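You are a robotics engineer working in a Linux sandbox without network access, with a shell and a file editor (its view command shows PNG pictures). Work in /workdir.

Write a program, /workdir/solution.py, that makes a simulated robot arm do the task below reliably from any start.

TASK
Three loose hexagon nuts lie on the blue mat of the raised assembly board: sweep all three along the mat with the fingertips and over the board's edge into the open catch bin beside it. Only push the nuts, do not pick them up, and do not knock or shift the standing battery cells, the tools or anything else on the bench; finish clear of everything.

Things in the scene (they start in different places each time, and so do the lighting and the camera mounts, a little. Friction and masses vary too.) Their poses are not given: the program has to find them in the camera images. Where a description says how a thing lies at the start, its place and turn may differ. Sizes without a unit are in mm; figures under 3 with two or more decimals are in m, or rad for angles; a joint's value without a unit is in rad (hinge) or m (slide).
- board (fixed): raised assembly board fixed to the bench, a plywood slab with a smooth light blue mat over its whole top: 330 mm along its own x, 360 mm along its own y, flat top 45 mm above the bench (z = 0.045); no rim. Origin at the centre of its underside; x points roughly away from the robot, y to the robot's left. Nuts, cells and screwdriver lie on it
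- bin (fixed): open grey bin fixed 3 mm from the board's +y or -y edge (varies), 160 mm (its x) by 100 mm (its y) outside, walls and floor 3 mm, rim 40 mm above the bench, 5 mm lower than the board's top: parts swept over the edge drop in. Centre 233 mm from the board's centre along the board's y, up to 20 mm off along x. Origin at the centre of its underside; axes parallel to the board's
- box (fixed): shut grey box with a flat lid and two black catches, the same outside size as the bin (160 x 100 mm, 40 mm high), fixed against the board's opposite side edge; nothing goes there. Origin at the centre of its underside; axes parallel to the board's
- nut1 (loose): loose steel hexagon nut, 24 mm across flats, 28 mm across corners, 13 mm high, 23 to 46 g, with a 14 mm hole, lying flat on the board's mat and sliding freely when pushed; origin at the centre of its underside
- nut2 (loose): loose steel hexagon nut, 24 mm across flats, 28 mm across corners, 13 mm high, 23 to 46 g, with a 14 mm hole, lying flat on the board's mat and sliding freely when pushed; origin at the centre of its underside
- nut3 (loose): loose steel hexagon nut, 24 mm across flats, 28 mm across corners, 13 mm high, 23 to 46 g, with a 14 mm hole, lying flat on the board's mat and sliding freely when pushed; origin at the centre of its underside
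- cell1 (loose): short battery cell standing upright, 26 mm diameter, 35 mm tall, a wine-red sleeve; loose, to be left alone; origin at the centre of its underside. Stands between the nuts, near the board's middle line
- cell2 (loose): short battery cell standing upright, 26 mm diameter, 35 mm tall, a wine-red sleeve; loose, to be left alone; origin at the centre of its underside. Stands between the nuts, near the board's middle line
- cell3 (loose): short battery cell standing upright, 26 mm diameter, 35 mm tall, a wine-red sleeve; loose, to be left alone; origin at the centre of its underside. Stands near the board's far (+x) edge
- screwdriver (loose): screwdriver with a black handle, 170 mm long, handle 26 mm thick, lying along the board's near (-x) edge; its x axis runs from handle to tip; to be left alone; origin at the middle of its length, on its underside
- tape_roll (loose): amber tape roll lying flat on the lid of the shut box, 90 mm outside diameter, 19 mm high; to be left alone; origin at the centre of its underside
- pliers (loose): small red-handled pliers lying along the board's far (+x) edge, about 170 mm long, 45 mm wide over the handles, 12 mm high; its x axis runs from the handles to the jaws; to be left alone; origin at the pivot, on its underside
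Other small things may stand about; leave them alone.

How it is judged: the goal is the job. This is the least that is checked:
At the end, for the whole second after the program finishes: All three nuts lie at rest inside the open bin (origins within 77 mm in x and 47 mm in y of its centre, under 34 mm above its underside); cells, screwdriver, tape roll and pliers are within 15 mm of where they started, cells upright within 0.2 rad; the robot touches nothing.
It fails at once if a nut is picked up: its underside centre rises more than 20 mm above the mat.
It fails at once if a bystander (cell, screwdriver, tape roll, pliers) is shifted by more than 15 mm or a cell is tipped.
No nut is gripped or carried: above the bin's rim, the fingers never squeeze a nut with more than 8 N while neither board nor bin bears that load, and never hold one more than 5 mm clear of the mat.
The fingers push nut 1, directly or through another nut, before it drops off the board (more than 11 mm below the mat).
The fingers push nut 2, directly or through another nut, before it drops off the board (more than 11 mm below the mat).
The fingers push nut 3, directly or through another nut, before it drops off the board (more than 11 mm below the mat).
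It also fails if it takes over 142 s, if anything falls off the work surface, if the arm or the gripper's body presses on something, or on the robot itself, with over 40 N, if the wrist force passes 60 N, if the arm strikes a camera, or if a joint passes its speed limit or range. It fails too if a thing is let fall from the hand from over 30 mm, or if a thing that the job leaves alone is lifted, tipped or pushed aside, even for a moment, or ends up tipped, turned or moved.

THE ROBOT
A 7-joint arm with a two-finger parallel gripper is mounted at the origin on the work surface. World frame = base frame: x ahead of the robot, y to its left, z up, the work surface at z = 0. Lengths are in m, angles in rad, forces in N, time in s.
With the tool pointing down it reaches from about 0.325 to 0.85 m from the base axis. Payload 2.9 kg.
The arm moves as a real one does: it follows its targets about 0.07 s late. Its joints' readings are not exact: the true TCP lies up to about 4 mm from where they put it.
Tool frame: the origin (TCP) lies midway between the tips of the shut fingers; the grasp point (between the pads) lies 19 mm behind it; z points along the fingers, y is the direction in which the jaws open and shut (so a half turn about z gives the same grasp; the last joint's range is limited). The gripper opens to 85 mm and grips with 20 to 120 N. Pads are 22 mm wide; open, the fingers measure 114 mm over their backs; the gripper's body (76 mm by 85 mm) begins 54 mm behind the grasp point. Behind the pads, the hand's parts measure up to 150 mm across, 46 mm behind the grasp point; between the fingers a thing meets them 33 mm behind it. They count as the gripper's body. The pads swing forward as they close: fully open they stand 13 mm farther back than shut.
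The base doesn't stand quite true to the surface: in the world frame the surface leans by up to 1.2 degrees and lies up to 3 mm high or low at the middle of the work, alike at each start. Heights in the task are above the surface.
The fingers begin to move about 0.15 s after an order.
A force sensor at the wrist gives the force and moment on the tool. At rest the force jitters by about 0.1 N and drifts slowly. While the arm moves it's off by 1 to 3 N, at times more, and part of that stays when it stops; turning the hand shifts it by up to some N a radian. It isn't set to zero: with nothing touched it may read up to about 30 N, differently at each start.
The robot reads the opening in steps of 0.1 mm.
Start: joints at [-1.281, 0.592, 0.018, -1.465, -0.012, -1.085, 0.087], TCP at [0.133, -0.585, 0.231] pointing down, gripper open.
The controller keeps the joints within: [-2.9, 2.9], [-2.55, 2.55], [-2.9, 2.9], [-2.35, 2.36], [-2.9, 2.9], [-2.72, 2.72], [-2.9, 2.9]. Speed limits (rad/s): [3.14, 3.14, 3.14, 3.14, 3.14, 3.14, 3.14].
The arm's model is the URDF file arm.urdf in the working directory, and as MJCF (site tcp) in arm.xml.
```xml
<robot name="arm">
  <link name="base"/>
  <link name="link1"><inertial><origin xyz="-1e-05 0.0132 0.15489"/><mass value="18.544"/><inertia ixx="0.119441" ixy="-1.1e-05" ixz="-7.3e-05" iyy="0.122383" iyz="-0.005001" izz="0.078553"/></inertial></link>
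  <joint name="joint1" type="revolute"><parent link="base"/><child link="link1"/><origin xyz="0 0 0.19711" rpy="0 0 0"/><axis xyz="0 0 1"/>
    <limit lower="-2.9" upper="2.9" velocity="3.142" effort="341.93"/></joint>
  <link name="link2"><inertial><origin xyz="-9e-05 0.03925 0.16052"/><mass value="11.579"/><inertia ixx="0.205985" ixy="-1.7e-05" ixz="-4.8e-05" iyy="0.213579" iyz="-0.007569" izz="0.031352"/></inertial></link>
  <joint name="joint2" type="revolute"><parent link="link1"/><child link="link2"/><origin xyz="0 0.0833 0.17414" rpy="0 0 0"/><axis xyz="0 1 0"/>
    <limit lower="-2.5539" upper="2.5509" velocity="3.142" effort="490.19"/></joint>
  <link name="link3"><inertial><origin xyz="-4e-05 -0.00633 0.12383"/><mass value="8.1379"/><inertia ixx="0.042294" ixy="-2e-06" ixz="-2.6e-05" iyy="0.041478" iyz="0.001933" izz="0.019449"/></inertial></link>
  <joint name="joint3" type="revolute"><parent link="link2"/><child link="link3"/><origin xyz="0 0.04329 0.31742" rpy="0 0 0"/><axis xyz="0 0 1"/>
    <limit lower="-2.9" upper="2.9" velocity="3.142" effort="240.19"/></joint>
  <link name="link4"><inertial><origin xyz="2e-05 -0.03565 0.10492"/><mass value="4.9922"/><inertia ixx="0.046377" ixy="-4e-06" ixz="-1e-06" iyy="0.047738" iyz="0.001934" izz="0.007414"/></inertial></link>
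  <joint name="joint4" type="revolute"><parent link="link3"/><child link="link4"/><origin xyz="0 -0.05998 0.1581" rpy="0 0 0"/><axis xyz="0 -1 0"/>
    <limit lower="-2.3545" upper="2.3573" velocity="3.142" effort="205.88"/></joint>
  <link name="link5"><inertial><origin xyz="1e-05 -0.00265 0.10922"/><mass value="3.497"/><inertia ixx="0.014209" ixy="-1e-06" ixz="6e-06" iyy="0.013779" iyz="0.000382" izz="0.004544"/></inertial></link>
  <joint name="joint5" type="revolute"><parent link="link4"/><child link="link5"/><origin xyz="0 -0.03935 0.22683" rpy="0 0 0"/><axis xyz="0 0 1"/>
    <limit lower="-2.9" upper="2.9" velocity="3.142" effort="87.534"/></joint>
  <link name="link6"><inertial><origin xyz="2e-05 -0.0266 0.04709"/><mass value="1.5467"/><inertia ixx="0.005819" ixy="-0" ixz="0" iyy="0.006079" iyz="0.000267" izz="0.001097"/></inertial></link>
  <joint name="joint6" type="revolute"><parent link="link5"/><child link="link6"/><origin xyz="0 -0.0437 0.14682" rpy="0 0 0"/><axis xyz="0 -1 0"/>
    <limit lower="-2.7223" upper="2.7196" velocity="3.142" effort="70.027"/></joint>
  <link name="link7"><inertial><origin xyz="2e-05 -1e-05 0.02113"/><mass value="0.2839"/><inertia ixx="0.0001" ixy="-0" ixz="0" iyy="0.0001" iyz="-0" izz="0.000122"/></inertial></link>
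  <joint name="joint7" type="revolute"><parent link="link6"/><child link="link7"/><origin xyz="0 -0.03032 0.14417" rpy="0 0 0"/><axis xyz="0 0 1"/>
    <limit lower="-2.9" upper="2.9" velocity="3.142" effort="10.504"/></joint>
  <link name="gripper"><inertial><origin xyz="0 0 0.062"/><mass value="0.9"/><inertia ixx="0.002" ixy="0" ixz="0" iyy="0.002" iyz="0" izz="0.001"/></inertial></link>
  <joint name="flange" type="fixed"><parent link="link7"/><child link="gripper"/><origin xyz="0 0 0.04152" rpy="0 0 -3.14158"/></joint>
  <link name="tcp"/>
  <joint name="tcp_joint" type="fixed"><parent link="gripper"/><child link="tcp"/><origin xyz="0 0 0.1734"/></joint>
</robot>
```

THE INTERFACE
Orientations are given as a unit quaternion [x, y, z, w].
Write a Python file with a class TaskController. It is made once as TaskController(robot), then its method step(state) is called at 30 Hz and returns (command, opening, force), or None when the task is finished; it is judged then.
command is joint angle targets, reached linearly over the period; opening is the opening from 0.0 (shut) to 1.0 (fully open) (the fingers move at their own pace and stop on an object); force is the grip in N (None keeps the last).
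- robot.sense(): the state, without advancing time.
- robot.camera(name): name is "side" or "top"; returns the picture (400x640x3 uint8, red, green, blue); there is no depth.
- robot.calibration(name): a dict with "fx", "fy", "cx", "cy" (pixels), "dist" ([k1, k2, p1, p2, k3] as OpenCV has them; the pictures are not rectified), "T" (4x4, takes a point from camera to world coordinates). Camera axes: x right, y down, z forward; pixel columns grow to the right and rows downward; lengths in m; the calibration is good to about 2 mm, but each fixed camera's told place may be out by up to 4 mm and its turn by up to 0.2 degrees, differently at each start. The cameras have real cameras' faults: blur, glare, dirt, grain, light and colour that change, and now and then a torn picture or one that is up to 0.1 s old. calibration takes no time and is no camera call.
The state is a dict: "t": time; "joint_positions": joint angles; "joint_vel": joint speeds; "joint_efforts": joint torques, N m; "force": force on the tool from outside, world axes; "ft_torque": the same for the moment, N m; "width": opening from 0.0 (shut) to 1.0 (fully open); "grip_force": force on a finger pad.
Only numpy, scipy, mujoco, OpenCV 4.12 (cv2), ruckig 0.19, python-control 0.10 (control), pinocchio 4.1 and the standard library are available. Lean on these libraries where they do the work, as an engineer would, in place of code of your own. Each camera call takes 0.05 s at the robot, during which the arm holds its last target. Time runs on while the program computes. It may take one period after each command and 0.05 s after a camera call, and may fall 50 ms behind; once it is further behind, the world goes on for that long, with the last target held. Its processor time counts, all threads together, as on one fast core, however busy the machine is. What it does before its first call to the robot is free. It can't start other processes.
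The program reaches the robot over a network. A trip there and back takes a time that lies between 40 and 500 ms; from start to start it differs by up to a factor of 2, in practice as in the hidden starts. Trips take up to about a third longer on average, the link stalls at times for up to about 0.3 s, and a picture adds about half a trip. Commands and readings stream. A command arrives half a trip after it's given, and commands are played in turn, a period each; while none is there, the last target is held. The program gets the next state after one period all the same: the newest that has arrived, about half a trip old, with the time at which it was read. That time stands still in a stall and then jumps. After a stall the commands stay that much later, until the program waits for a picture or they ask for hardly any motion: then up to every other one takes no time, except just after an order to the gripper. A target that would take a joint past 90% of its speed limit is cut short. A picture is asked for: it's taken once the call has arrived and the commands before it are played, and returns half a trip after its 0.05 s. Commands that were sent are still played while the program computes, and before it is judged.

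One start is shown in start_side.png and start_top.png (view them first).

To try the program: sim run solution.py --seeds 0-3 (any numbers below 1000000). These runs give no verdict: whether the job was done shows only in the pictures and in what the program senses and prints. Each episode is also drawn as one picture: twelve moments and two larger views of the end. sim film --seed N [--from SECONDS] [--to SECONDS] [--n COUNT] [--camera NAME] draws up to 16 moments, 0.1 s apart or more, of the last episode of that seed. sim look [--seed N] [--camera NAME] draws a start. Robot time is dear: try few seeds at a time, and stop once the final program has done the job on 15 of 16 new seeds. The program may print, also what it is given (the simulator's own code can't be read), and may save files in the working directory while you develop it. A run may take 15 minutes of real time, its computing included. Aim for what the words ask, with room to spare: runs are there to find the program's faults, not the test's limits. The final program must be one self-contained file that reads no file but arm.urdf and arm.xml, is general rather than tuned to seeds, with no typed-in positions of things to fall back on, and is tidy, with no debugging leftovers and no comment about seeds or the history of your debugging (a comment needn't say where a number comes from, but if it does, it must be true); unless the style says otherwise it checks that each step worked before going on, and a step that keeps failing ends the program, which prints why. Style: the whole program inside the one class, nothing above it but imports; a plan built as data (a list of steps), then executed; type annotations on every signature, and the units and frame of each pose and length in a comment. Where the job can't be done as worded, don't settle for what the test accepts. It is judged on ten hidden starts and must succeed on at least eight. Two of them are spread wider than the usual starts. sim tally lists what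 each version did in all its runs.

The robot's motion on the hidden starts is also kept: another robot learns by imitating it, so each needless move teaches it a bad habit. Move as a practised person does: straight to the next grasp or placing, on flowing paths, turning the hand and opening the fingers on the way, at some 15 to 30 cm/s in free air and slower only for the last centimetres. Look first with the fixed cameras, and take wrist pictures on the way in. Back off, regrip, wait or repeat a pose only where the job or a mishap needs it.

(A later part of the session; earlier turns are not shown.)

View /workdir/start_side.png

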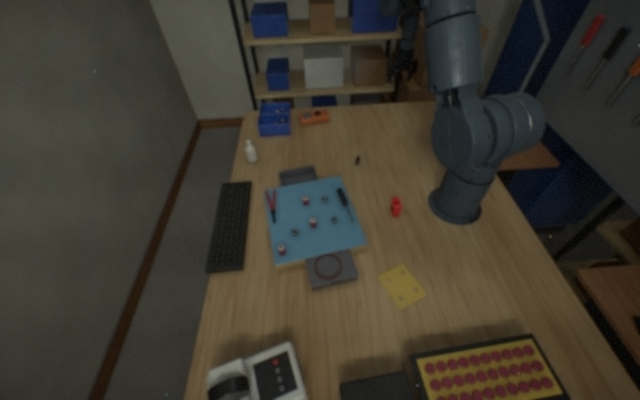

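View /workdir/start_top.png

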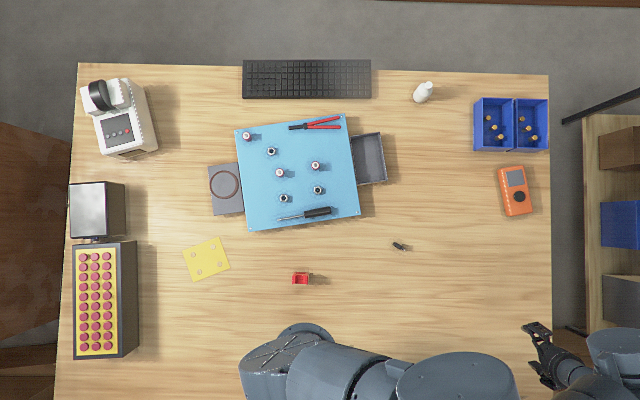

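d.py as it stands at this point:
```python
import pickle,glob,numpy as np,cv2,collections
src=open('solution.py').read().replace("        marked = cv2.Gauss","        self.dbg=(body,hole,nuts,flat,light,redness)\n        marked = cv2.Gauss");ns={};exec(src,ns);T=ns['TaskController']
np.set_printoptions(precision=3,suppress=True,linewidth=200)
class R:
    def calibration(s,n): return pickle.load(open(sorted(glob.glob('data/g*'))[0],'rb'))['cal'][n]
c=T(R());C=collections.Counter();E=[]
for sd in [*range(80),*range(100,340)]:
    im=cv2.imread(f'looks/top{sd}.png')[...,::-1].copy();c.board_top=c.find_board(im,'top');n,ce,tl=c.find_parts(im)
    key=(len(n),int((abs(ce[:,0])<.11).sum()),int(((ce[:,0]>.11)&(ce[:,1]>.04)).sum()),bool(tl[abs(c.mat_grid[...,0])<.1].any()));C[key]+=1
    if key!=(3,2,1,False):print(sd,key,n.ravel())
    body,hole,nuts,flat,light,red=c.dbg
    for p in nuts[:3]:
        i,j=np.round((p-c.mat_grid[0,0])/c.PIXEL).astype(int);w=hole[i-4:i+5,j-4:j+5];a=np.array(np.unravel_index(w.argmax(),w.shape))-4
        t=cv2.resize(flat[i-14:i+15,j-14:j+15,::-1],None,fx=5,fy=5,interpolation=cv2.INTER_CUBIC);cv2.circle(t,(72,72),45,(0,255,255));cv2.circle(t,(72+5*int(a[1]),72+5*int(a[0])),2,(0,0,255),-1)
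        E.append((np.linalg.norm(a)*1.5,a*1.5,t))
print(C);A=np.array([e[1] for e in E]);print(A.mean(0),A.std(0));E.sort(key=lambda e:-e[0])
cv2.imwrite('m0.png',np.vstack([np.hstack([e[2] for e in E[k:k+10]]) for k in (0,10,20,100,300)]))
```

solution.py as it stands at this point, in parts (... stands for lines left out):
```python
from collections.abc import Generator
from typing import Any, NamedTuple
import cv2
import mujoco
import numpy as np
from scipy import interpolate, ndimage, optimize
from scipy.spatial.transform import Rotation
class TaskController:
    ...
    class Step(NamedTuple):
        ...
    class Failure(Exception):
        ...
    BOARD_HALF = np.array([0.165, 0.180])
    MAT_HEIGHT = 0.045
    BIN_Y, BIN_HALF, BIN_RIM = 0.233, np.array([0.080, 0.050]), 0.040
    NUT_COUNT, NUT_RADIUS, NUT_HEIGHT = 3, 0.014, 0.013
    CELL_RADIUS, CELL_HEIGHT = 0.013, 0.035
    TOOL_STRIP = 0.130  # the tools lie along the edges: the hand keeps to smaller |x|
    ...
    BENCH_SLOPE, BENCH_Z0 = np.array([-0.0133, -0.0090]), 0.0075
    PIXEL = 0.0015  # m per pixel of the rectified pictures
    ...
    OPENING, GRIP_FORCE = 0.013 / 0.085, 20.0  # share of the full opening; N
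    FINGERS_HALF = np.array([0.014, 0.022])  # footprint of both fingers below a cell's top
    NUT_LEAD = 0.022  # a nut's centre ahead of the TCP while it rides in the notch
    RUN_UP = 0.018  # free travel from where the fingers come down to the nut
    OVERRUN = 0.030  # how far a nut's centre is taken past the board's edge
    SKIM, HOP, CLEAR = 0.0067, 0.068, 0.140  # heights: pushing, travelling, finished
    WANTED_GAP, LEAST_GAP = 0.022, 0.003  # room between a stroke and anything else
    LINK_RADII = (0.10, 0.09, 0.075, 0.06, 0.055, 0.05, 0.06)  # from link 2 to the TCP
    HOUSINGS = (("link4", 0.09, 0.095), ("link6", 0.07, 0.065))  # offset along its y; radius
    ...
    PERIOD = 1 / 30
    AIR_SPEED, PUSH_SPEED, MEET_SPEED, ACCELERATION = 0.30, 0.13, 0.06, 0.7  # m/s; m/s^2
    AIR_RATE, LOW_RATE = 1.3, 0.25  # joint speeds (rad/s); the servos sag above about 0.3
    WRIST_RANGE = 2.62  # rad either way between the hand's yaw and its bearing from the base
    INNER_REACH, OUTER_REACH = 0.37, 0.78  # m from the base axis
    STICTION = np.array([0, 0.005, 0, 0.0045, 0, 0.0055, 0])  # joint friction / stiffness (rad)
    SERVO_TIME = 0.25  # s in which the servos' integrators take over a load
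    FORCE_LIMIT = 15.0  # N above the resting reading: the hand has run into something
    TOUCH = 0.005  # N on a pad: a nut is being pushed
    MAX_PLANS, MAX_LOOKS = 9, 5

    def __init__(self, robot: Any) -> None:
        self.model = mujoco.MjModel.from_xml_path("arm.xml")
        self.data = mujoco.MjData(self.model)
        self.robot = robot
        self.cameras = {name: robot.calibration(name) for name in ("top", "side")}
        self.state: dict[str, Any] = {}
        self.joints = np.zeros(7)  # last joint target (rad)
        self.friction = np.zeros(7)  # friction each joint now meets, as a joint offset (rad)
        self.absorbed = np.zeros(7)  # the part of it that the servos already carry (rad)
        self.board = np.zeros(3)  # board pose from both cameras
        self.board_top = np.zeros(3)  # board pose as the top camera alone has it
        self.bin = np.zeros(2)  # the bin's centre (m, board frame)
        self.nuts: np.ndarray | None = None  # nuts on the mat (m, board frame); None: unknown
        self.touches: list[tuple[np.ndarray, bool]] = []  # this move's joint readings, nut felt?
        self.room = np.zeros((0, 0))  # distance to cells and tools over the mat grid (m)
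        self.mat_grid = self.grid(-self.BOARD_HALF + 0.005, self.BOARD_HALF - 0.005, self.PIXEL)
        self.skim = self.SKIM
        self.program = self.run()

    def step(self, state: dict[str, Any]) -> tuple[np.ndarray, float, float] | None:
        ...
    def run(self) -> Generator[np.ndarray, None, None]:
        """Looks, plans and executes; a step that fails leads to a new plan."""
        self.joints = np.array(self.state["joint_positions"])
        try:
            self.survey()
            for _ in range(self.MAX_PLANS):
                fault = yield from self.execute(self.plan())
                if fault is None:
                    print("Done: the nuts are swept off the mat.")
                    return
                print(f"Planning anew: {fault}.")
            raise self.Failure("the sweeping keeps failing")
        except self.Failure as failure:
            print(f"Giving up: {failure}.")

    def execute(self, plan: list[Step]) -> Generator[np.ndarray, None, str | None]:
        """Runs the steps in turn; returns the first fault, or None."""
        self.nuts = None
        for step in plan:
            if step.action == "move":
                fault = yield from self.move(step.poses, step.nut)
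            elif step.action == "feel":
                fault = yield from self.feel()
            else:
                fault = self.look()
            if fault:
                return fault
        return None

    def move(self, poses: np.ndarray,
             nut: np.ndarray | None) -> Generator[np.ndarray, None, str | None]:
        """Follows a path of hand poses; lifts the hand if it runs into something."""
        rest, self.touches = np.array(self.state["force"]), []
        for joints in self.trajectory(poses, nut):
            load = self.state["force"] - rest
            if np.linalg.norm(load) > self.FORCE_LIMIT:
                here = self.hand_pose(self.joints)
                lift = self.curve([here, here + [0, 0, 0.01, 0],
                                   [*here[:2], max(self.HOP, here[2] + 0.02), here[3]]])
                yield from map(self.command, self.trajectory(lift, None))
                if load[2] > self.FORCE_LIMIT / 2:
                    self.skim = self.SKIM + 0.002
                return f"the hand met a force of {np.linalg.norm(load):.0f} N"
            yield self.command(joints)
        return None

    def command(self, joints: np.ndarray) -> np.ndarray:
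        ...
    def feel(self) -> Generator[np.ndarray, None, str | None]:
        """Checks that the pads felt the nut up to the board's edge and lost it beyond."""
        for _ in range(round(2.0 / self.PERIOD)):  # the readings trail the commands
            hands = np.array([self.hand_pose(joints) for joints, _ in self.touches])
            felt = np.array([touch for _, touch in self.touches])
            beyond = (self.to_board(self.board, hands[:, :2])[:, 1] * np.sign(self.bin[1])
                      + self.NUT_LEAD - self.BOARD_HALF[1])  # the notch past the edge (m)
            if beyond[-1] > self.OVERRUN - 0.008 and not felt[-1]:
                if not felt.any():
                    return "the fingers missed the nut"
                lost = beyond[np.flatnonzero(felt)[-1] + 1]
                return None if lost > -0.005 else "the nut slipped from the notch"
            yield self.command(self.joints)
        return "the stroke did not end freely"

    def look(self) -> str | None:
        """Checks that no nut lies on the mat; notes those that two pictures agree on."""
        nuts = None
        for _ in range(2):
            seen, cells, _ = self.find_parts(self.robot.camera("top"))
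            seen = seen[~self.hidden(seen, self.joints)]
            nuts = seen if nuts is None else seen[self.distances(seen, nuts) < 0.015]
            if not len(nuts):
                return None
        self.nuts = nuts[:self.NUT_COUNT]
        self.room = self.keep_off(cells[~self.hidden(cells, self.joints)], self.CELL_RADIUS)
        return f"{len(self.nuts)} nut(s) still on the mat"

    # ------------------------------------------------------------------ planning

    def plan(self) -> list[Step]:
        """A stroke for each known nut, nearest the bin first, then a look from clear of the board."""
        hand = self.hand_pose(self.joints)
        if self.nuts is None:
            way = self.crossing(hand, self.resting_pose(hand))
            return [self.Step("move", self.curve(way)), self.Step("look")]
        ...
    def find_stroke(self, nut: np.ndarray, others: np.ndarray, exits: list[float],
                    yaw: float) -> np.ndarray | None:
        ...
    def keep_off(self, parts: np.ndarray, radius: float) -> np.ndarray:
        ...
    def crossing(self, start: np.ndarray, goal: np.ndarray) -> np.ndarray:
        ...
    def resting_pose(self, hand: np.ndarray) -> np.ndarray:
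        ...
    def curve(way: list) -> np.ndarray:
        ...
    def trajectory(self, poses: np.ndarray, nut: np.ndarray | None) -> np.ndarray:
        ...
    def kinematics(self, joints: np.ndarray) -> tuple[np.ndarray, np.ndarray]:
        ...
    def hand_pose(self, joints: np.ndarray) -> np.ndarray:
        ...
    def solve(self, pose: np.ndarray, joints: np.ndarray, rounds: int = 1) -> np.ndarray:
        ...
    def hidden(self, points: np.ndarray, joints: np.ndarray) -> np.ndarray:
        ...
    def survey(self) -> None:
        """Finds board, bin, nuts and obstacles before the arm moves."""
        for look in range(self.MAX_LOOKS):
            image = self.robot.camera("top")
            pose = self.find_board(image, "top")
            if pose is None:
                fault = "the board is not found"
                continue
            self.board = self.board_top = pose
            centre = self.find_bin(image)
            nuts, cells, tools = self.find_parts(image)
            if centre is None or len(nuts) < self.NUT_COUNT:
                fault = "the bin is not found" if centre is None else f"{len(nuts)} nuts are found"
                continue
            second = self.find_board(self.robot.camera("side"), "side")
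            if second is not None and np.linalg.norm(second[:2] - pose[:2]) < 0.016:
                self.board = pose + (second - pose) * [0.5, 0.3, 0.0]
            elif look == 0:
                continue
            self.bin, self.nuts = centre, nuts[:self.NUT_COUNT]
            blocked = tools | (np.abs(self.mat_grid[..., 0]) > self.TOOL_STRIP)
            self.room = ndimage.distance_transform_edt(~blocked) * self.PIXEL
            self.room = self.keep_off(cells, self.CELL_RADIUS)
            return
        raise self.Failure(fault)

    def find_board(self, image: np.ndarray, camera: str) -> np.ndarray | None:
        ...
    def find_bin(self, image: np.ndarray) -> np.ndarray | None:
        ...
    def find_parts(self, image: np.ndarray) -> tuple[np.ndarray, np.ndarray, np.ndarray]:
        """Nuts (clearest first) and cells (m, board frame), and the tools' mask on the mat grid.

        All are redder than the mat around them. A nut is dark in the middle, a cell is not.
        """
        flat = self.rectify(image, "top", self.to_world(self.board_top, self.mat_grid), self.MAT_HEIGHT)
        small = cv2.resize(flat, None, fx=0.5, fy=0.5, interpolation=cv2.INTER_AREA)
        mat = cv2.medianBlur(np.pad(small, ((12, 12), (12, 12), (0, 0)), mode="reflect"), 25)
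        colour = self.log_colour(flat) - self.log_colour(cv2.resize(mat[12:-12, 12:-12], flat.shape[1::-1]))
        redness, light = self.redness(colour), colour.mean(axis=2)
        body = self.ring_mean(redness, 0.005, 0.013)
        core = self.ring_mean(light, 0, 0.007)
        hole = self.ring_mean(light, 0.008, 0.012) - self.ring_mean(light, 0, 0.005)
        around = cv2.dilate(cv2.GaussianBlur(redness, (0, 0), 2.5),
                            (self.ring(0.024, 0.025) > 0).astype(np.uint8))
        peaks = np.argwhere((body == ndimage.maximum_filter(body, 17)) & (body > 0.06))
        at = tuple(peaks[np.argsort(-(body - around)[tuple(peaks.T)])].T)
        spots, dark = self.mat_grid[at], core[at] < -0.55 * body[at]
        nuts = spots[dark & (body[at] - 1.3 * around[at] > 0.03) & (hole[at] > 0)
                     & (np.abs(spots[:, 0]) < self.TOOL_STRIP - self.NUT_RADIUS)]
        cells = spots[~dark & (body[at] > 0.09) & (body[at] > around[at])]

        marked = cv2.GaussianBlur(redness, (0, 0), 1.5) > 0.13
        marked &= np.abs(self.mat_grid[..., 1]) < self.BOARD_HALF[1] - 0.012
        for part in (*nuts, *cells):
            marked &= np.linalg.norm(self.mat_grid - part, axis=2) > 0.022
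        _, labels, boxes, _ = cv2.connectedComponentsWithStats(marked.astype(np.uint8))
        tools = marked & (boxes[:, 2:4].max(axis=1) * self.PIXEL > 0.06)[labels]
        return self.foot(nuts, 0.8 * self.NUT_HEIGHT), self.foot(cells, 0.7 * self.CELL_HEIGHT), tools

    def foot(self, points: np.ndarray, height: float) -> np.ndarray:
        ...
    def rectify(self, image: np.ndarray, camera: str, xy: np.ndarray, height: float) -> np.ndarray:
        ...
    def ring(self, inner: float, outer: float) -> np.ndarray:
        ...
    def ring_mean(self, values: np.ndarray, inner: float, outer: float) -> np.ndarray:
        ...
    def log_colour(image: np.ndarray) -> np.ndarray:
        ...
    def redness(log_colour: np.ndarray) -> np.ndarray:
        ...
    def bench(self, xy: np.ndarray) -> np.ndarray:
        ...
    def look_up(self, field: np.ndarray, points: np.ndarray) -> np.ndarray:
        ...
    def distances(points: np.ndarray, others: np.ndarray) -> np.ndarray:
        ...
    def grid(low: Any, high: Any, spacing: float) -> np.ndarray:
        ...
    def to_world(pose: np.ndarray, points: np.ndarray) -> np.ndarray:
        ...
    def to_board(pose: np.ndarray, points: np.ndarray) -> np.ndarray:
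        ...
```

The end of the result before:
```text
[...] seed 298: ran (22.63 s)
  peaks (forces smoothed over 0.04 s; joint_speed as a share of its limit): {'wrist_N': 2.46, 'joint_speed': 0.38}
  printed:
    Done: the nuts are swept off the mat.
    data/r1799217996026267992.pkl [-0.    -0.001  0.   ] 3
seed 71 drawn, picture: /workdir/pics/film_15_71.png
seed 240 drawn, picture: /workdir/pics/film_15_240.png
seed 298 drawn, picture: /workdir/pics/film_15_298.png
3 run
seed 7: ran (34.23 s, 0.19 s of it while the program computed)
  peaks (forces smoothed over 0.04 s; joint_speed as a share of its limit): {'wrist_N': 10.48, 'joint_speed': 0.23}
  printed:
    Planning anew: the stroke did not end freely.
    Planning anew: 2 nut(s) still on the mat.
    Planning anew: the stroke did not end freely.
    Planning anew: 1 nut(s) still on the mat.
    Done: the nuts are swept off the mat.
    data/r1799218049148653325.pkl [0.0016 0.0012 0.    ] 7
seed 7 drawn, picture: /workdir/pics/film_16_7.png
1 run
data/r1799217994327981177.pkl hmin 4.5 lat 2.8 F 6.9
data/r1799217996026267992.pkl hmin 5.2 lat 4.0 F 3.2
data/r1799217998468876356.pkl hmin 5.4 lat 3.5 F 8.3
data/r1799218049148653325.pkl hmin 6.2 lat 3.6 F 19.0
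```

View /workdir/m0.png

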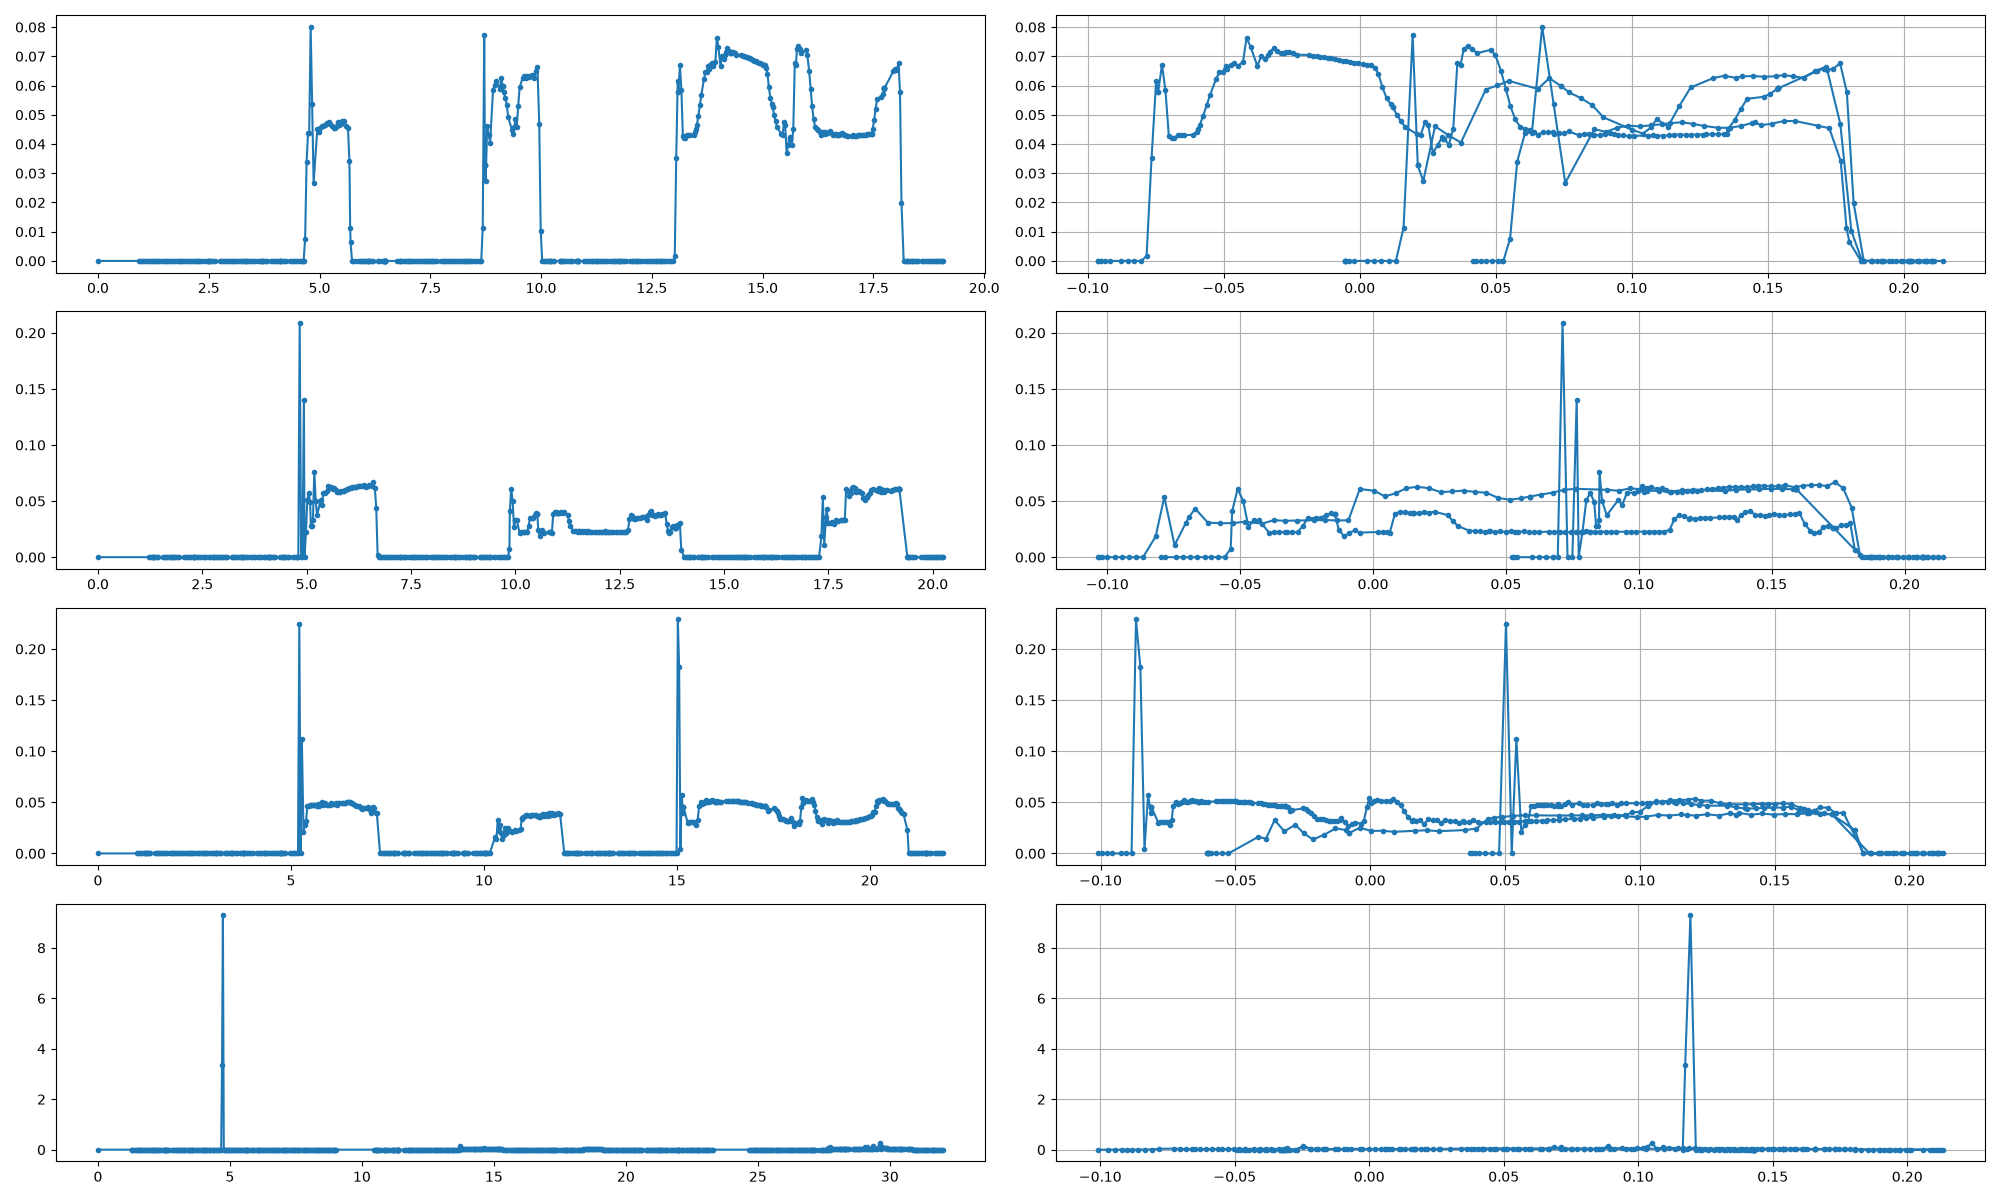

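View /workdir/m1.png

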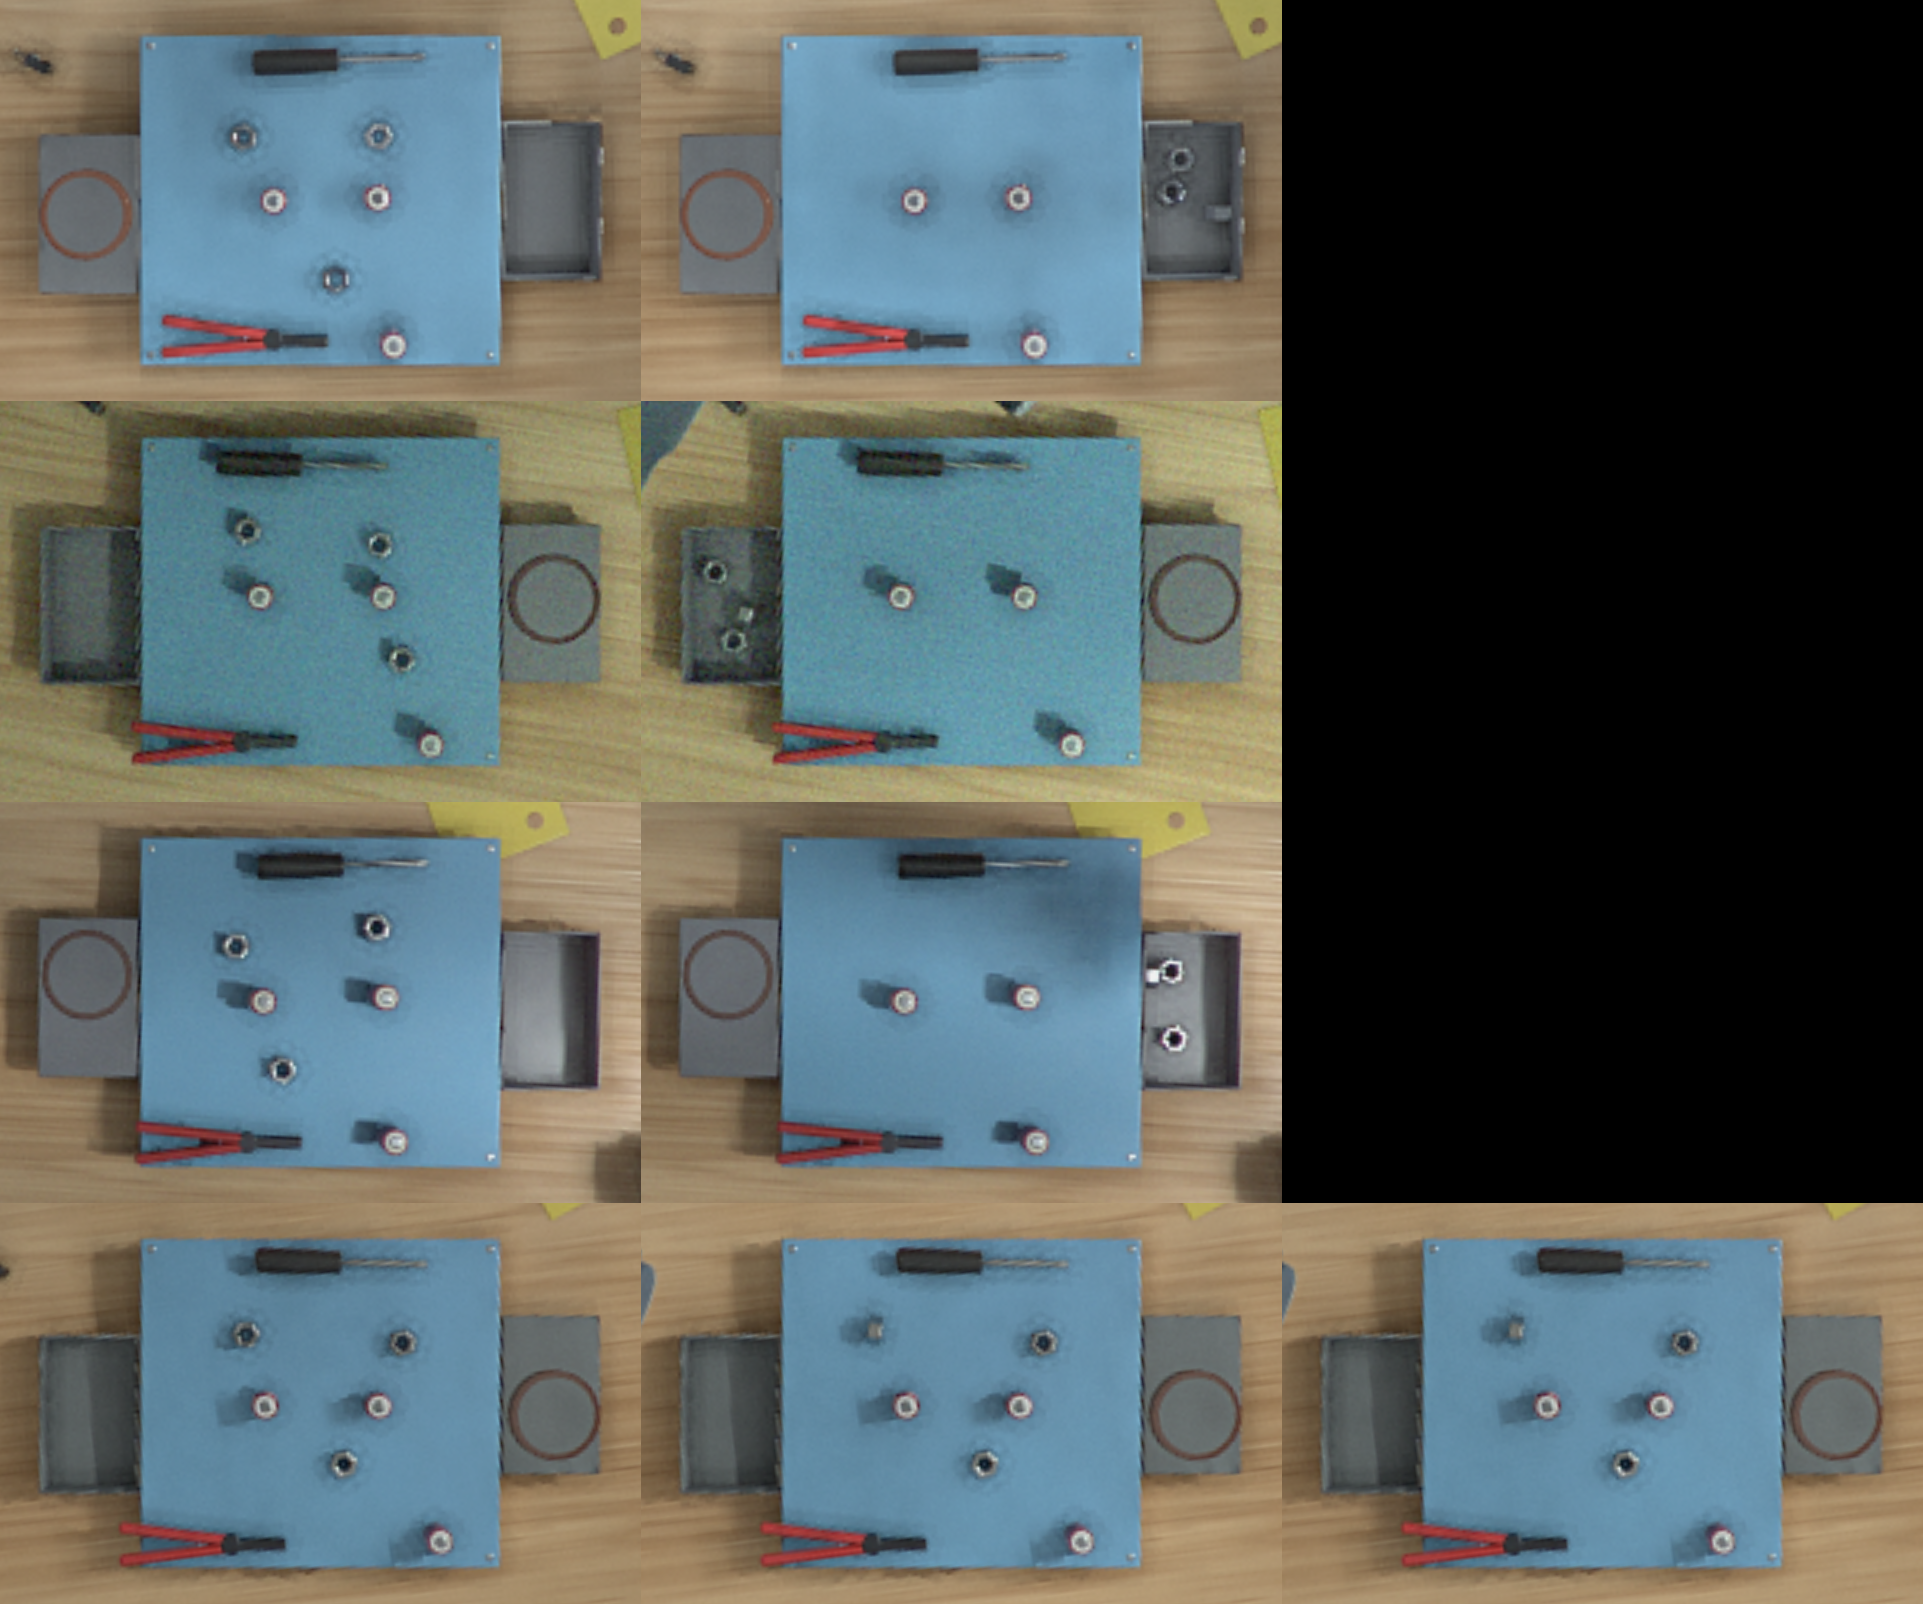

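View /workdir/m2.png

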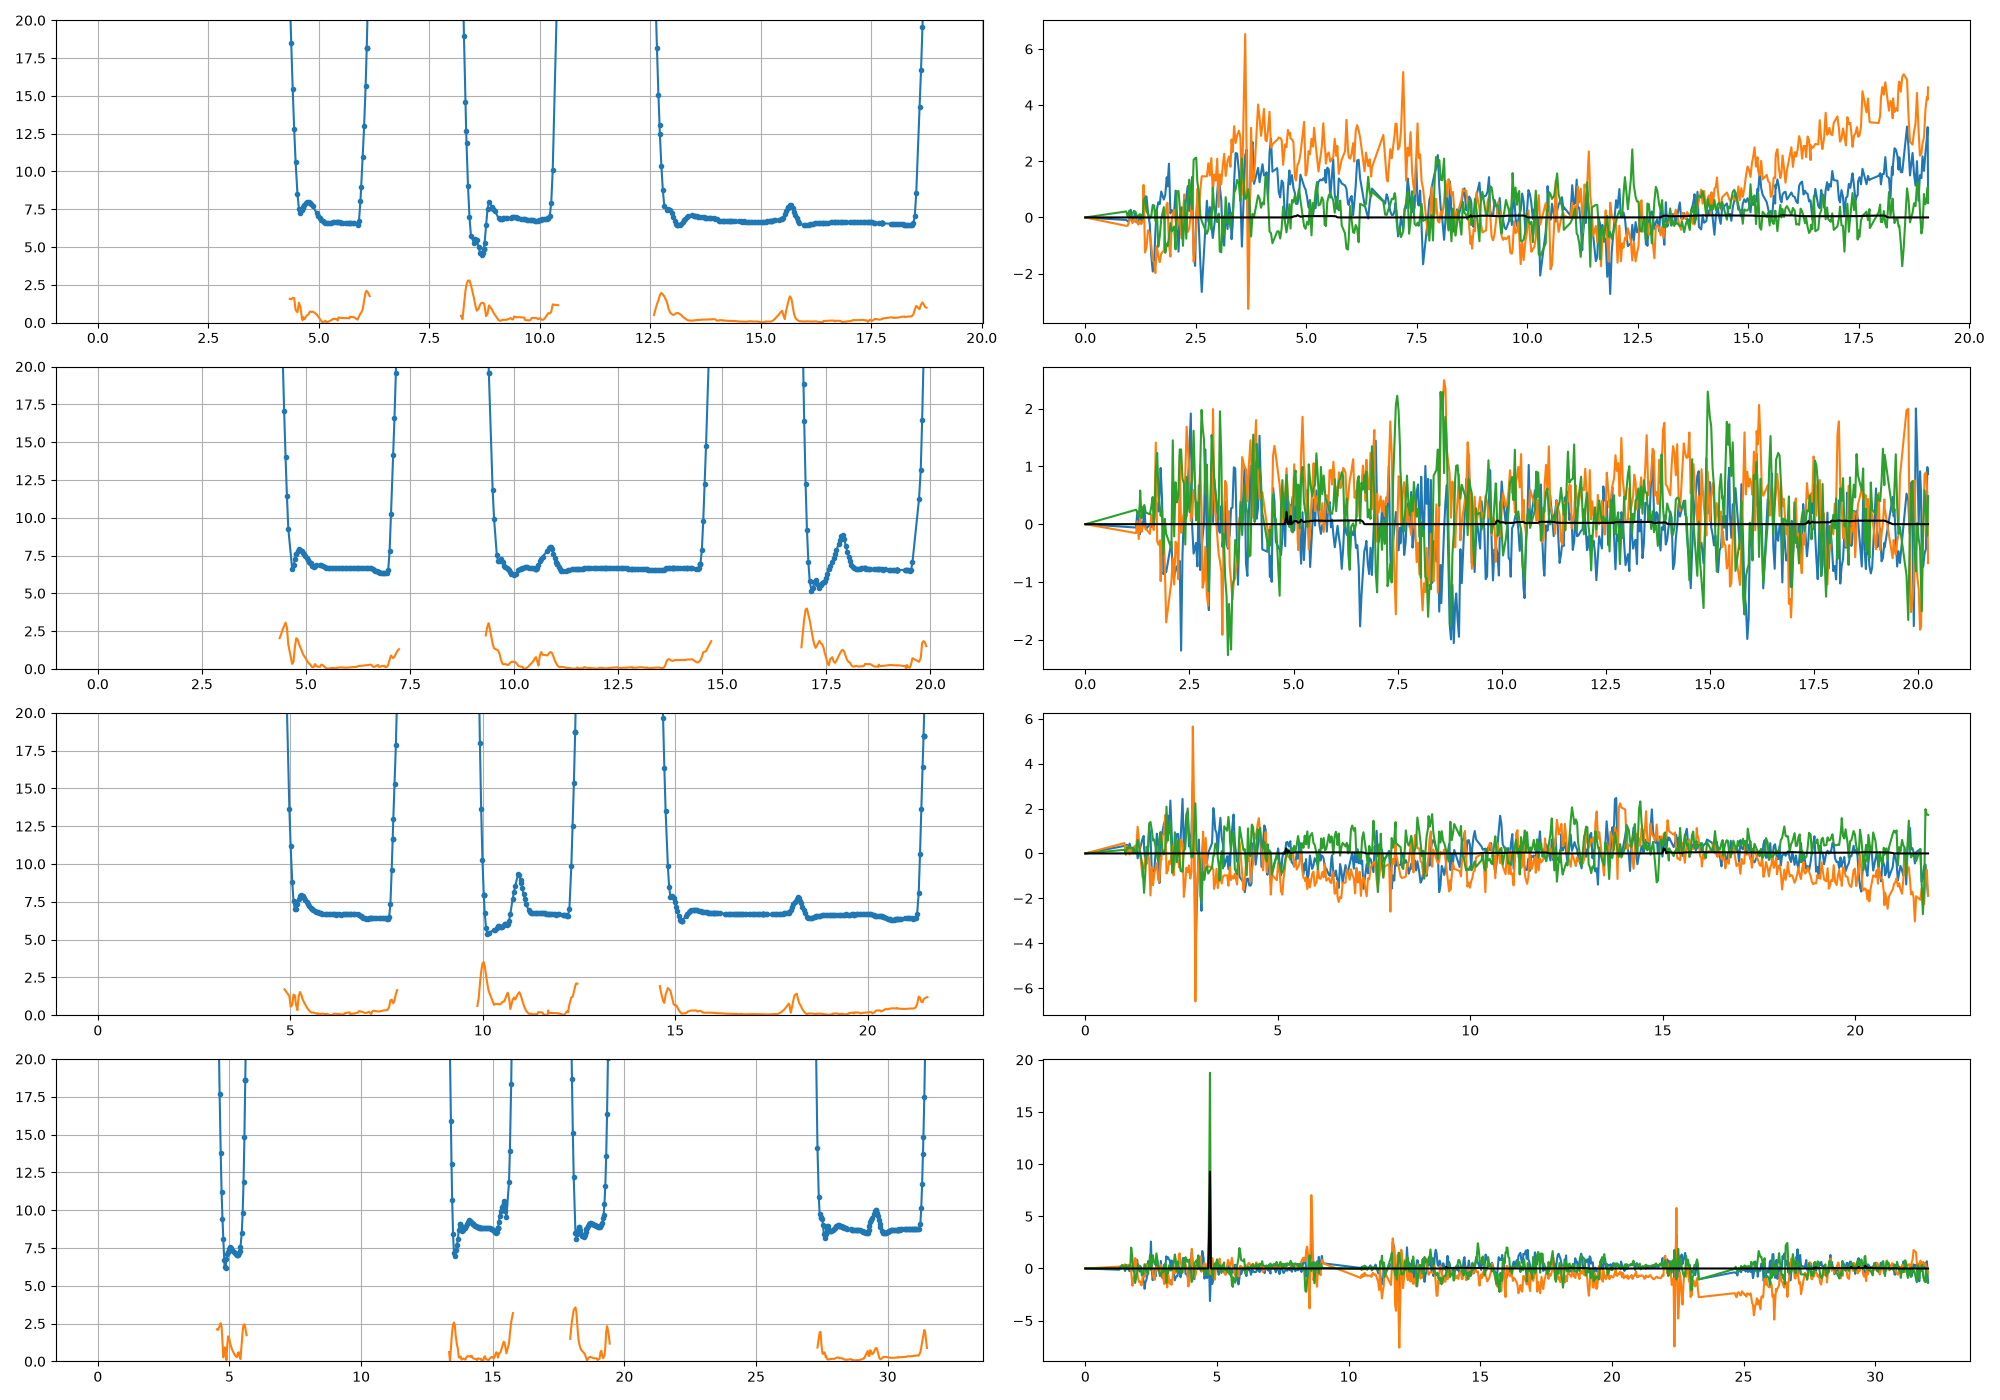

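```bash
cd /workdir; python - <<'E'
s=open('solution.py').read()
def rep(a,b):
    global s
    assert s.count(a)==1,a
    s=s.replace(a,b)
def between(a,b,new):
    global s
    i=s.index(a);j=s.index(b,i);s=s[:i]+new+s[j:]
rep("FORCE_LIMIT = 15.0","FORCE_LIMIT = 20.0");rep("self.SKIM + 0.002","self.SKIM + 0.0015")
rep("""        self.touches: list""","""        self.cells = np.zeros((0, 2))  # cells on the mat (m, board frame)
        self.dropped = 0  # nuts felt to go over the edge above the bin
        self.touches: list""")
rep("""                return None if lost > -0.005 else "the nut slipped from the notch"
""","""                if lost < -0.005:
                    return "the nut slipped from the notch"
                self.dropped += 1
                return None
""")
rep('''print("Done: the nuts are swept off the mat.")''','''print("Done: all nuts went over the edge into the bin and the mat is bare.")''')
between("        nuts = None\n        for _ in range(2)","    # ------------------------------------------------------------------ planning",'''        nuts = None
        for _ in range(2):
            flat, others, _ = self.find_parts(self.robot.camera("top"))
            flat, others = (parts[~self.hidden(parts, self.joints)] for parts in (flat, others))
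            strays = others[self.distances(others, self.cells) > 0.012]
            cells_stand = (self.distances(self.cells, others) <= 0.012).all()
            # A nut on its side shows no hole; it is told from a cell by all cells being in place.
            seen = np.vstack([flat, strays]) if cells_stand else flat
            seen = seen[np.abs(seen[:, 0]) < self.TOOL_STRIP - self.NUT_RADIUS]
            nuts = seen if nuts is None else seen[self.distances(seen, nuts) < 0.015]
            if not len(nuts) and self.dropped >= self.NUT_COUNT:
                return None
        if not len(nuts):
            raise self.Failure(f"no nut is in sight, but only {self.dropped} were felt to drop")
        if not cells_stand:
            self.room = self.keep_off(strays, self.CELL_RADIUS)
        self.nuts = nuts[:self.NUT_COUNT]
        return f"{len(self.nuts)} nut(s) still on the mat"

''')
rep("self.bin, self.nuts = centre, nuts[:self.NUT_COUNT]","self.bin, self.nuts, self.cells = centre, nuts[:self.NUT_COUNT], cells")
open('solution.py','w').write(s)
E
cat > d.py <<'E'
import pickle,glob,numpy as np,cv2
src=open('solution.py').read().replace("        nuts = spots[dark","        self.dbg=np.c_[spots,body[at],around[at],core[at]/body[at],hole[at]]\n        nuts = spots[dark");ns={};exec(src,ns);T=ns['TaskController']
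np.set_printoptions(precision=3,suppress=True,linewidth=200)
for fn in sorted(glob.glob('data/r*')):
    D=pickle.load(open(fn,'rb'))
    class R:
        def calibration(s,n): return D['cal'][n]
    c=T(R());c.board_top=D['board_top'];P=[p for p in D['pics'] if p[0]=='top']
    for p in(P[0],P[-1]): a,b,_=c.find_parts(p[1]);print(len(a),len(b),end=' | ')
    print()
for p in P[1:]: print(c.find_parts(p[1])[:2]); 
print(c.dbg)
E
python d.py
```

View /workdir/pics/film_16_7.png

```text
3 3 | 0 4 | 
3 3 | 0 3 | 
3 3 | 0 3 | 
3 3 | 0 3 | 
3 4 | 0 4 | 
3 3 | 0 4 | 
3 4 | 0 4 | 
3 4 | 0 4 | 
3 3 | 0 3 | 
3 3 | 0 4 | 
3 4 | 0 4 | 
(array([[ 0.059,  0.022],
       [-0.061,  0.08 ]]), array([[ 0.   , -0.055],
       [ 0.132,  0.115],
       [ 0.   ,  0.055],
       [ 0.135, -0.111]]))
(array([[ 0.059,  0.022],
       [-0.061,  0.08 ],
       [-0.075, -0.092]]), array([[ 0.   , -0.055],
       [ 0.132,  0.115],
       [ 0.   ,  0.055],
       [ 0.135, -0.111]]))
(array([[-0.064,  0.028],
       [-0.075, -0.092]]), array([[ 0.   , -0.055],
       [ 0.132,  0.115],
       [ 0.   ,  0.055],
       [ 0.135, -0.112]]))
(array([[-0.064,  0.028]]), array([[ 0.   , -0.055],
       [ 0.132,  0.115],
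       [ 0.   ,  0.055],
       [ 0.135, -0.111]]))
(array([], shape=(0, 2), dtype=float64), array([[ 0.   , -0.055],
       [ 0.132,  0.115],
       [ 0.   ,  0.055],
       [ 0.135, -0.114]]))
[[ 0.002 -0.055  0.433  0.011  0.04   0.177]
 [ 0.137  0.119  0.407  0.004  0.281  0.018]
 [ 0.002  0.058  0.414  0.025  0.012  0.141]
 [-0.143 -0.052  0.36   0.235 -1.341 -0.132]
 [-0.083 -0.101  0.136  0.012 -0.821 -0.008]
 [ 0.14  -0.115  0.706  0.63  -0.191 -0.003]
 [-0.14   0.008  0.279  0.251 -1.965 -0.042]
 [ 0.145 -0.049  0.147  0.215 -3.508  0.168]
 [-0.134  0.067  0.101  0.188 -1.052  0.044]
 [-0.134  0.044  0.094  0.259 -1.033  0.022]
 [ 0.16  -0.163  0.097  0.305  0.391 -0.012]
 [ 0.122 -0.163  0.268  0.619 -0.399  0.039]]
```

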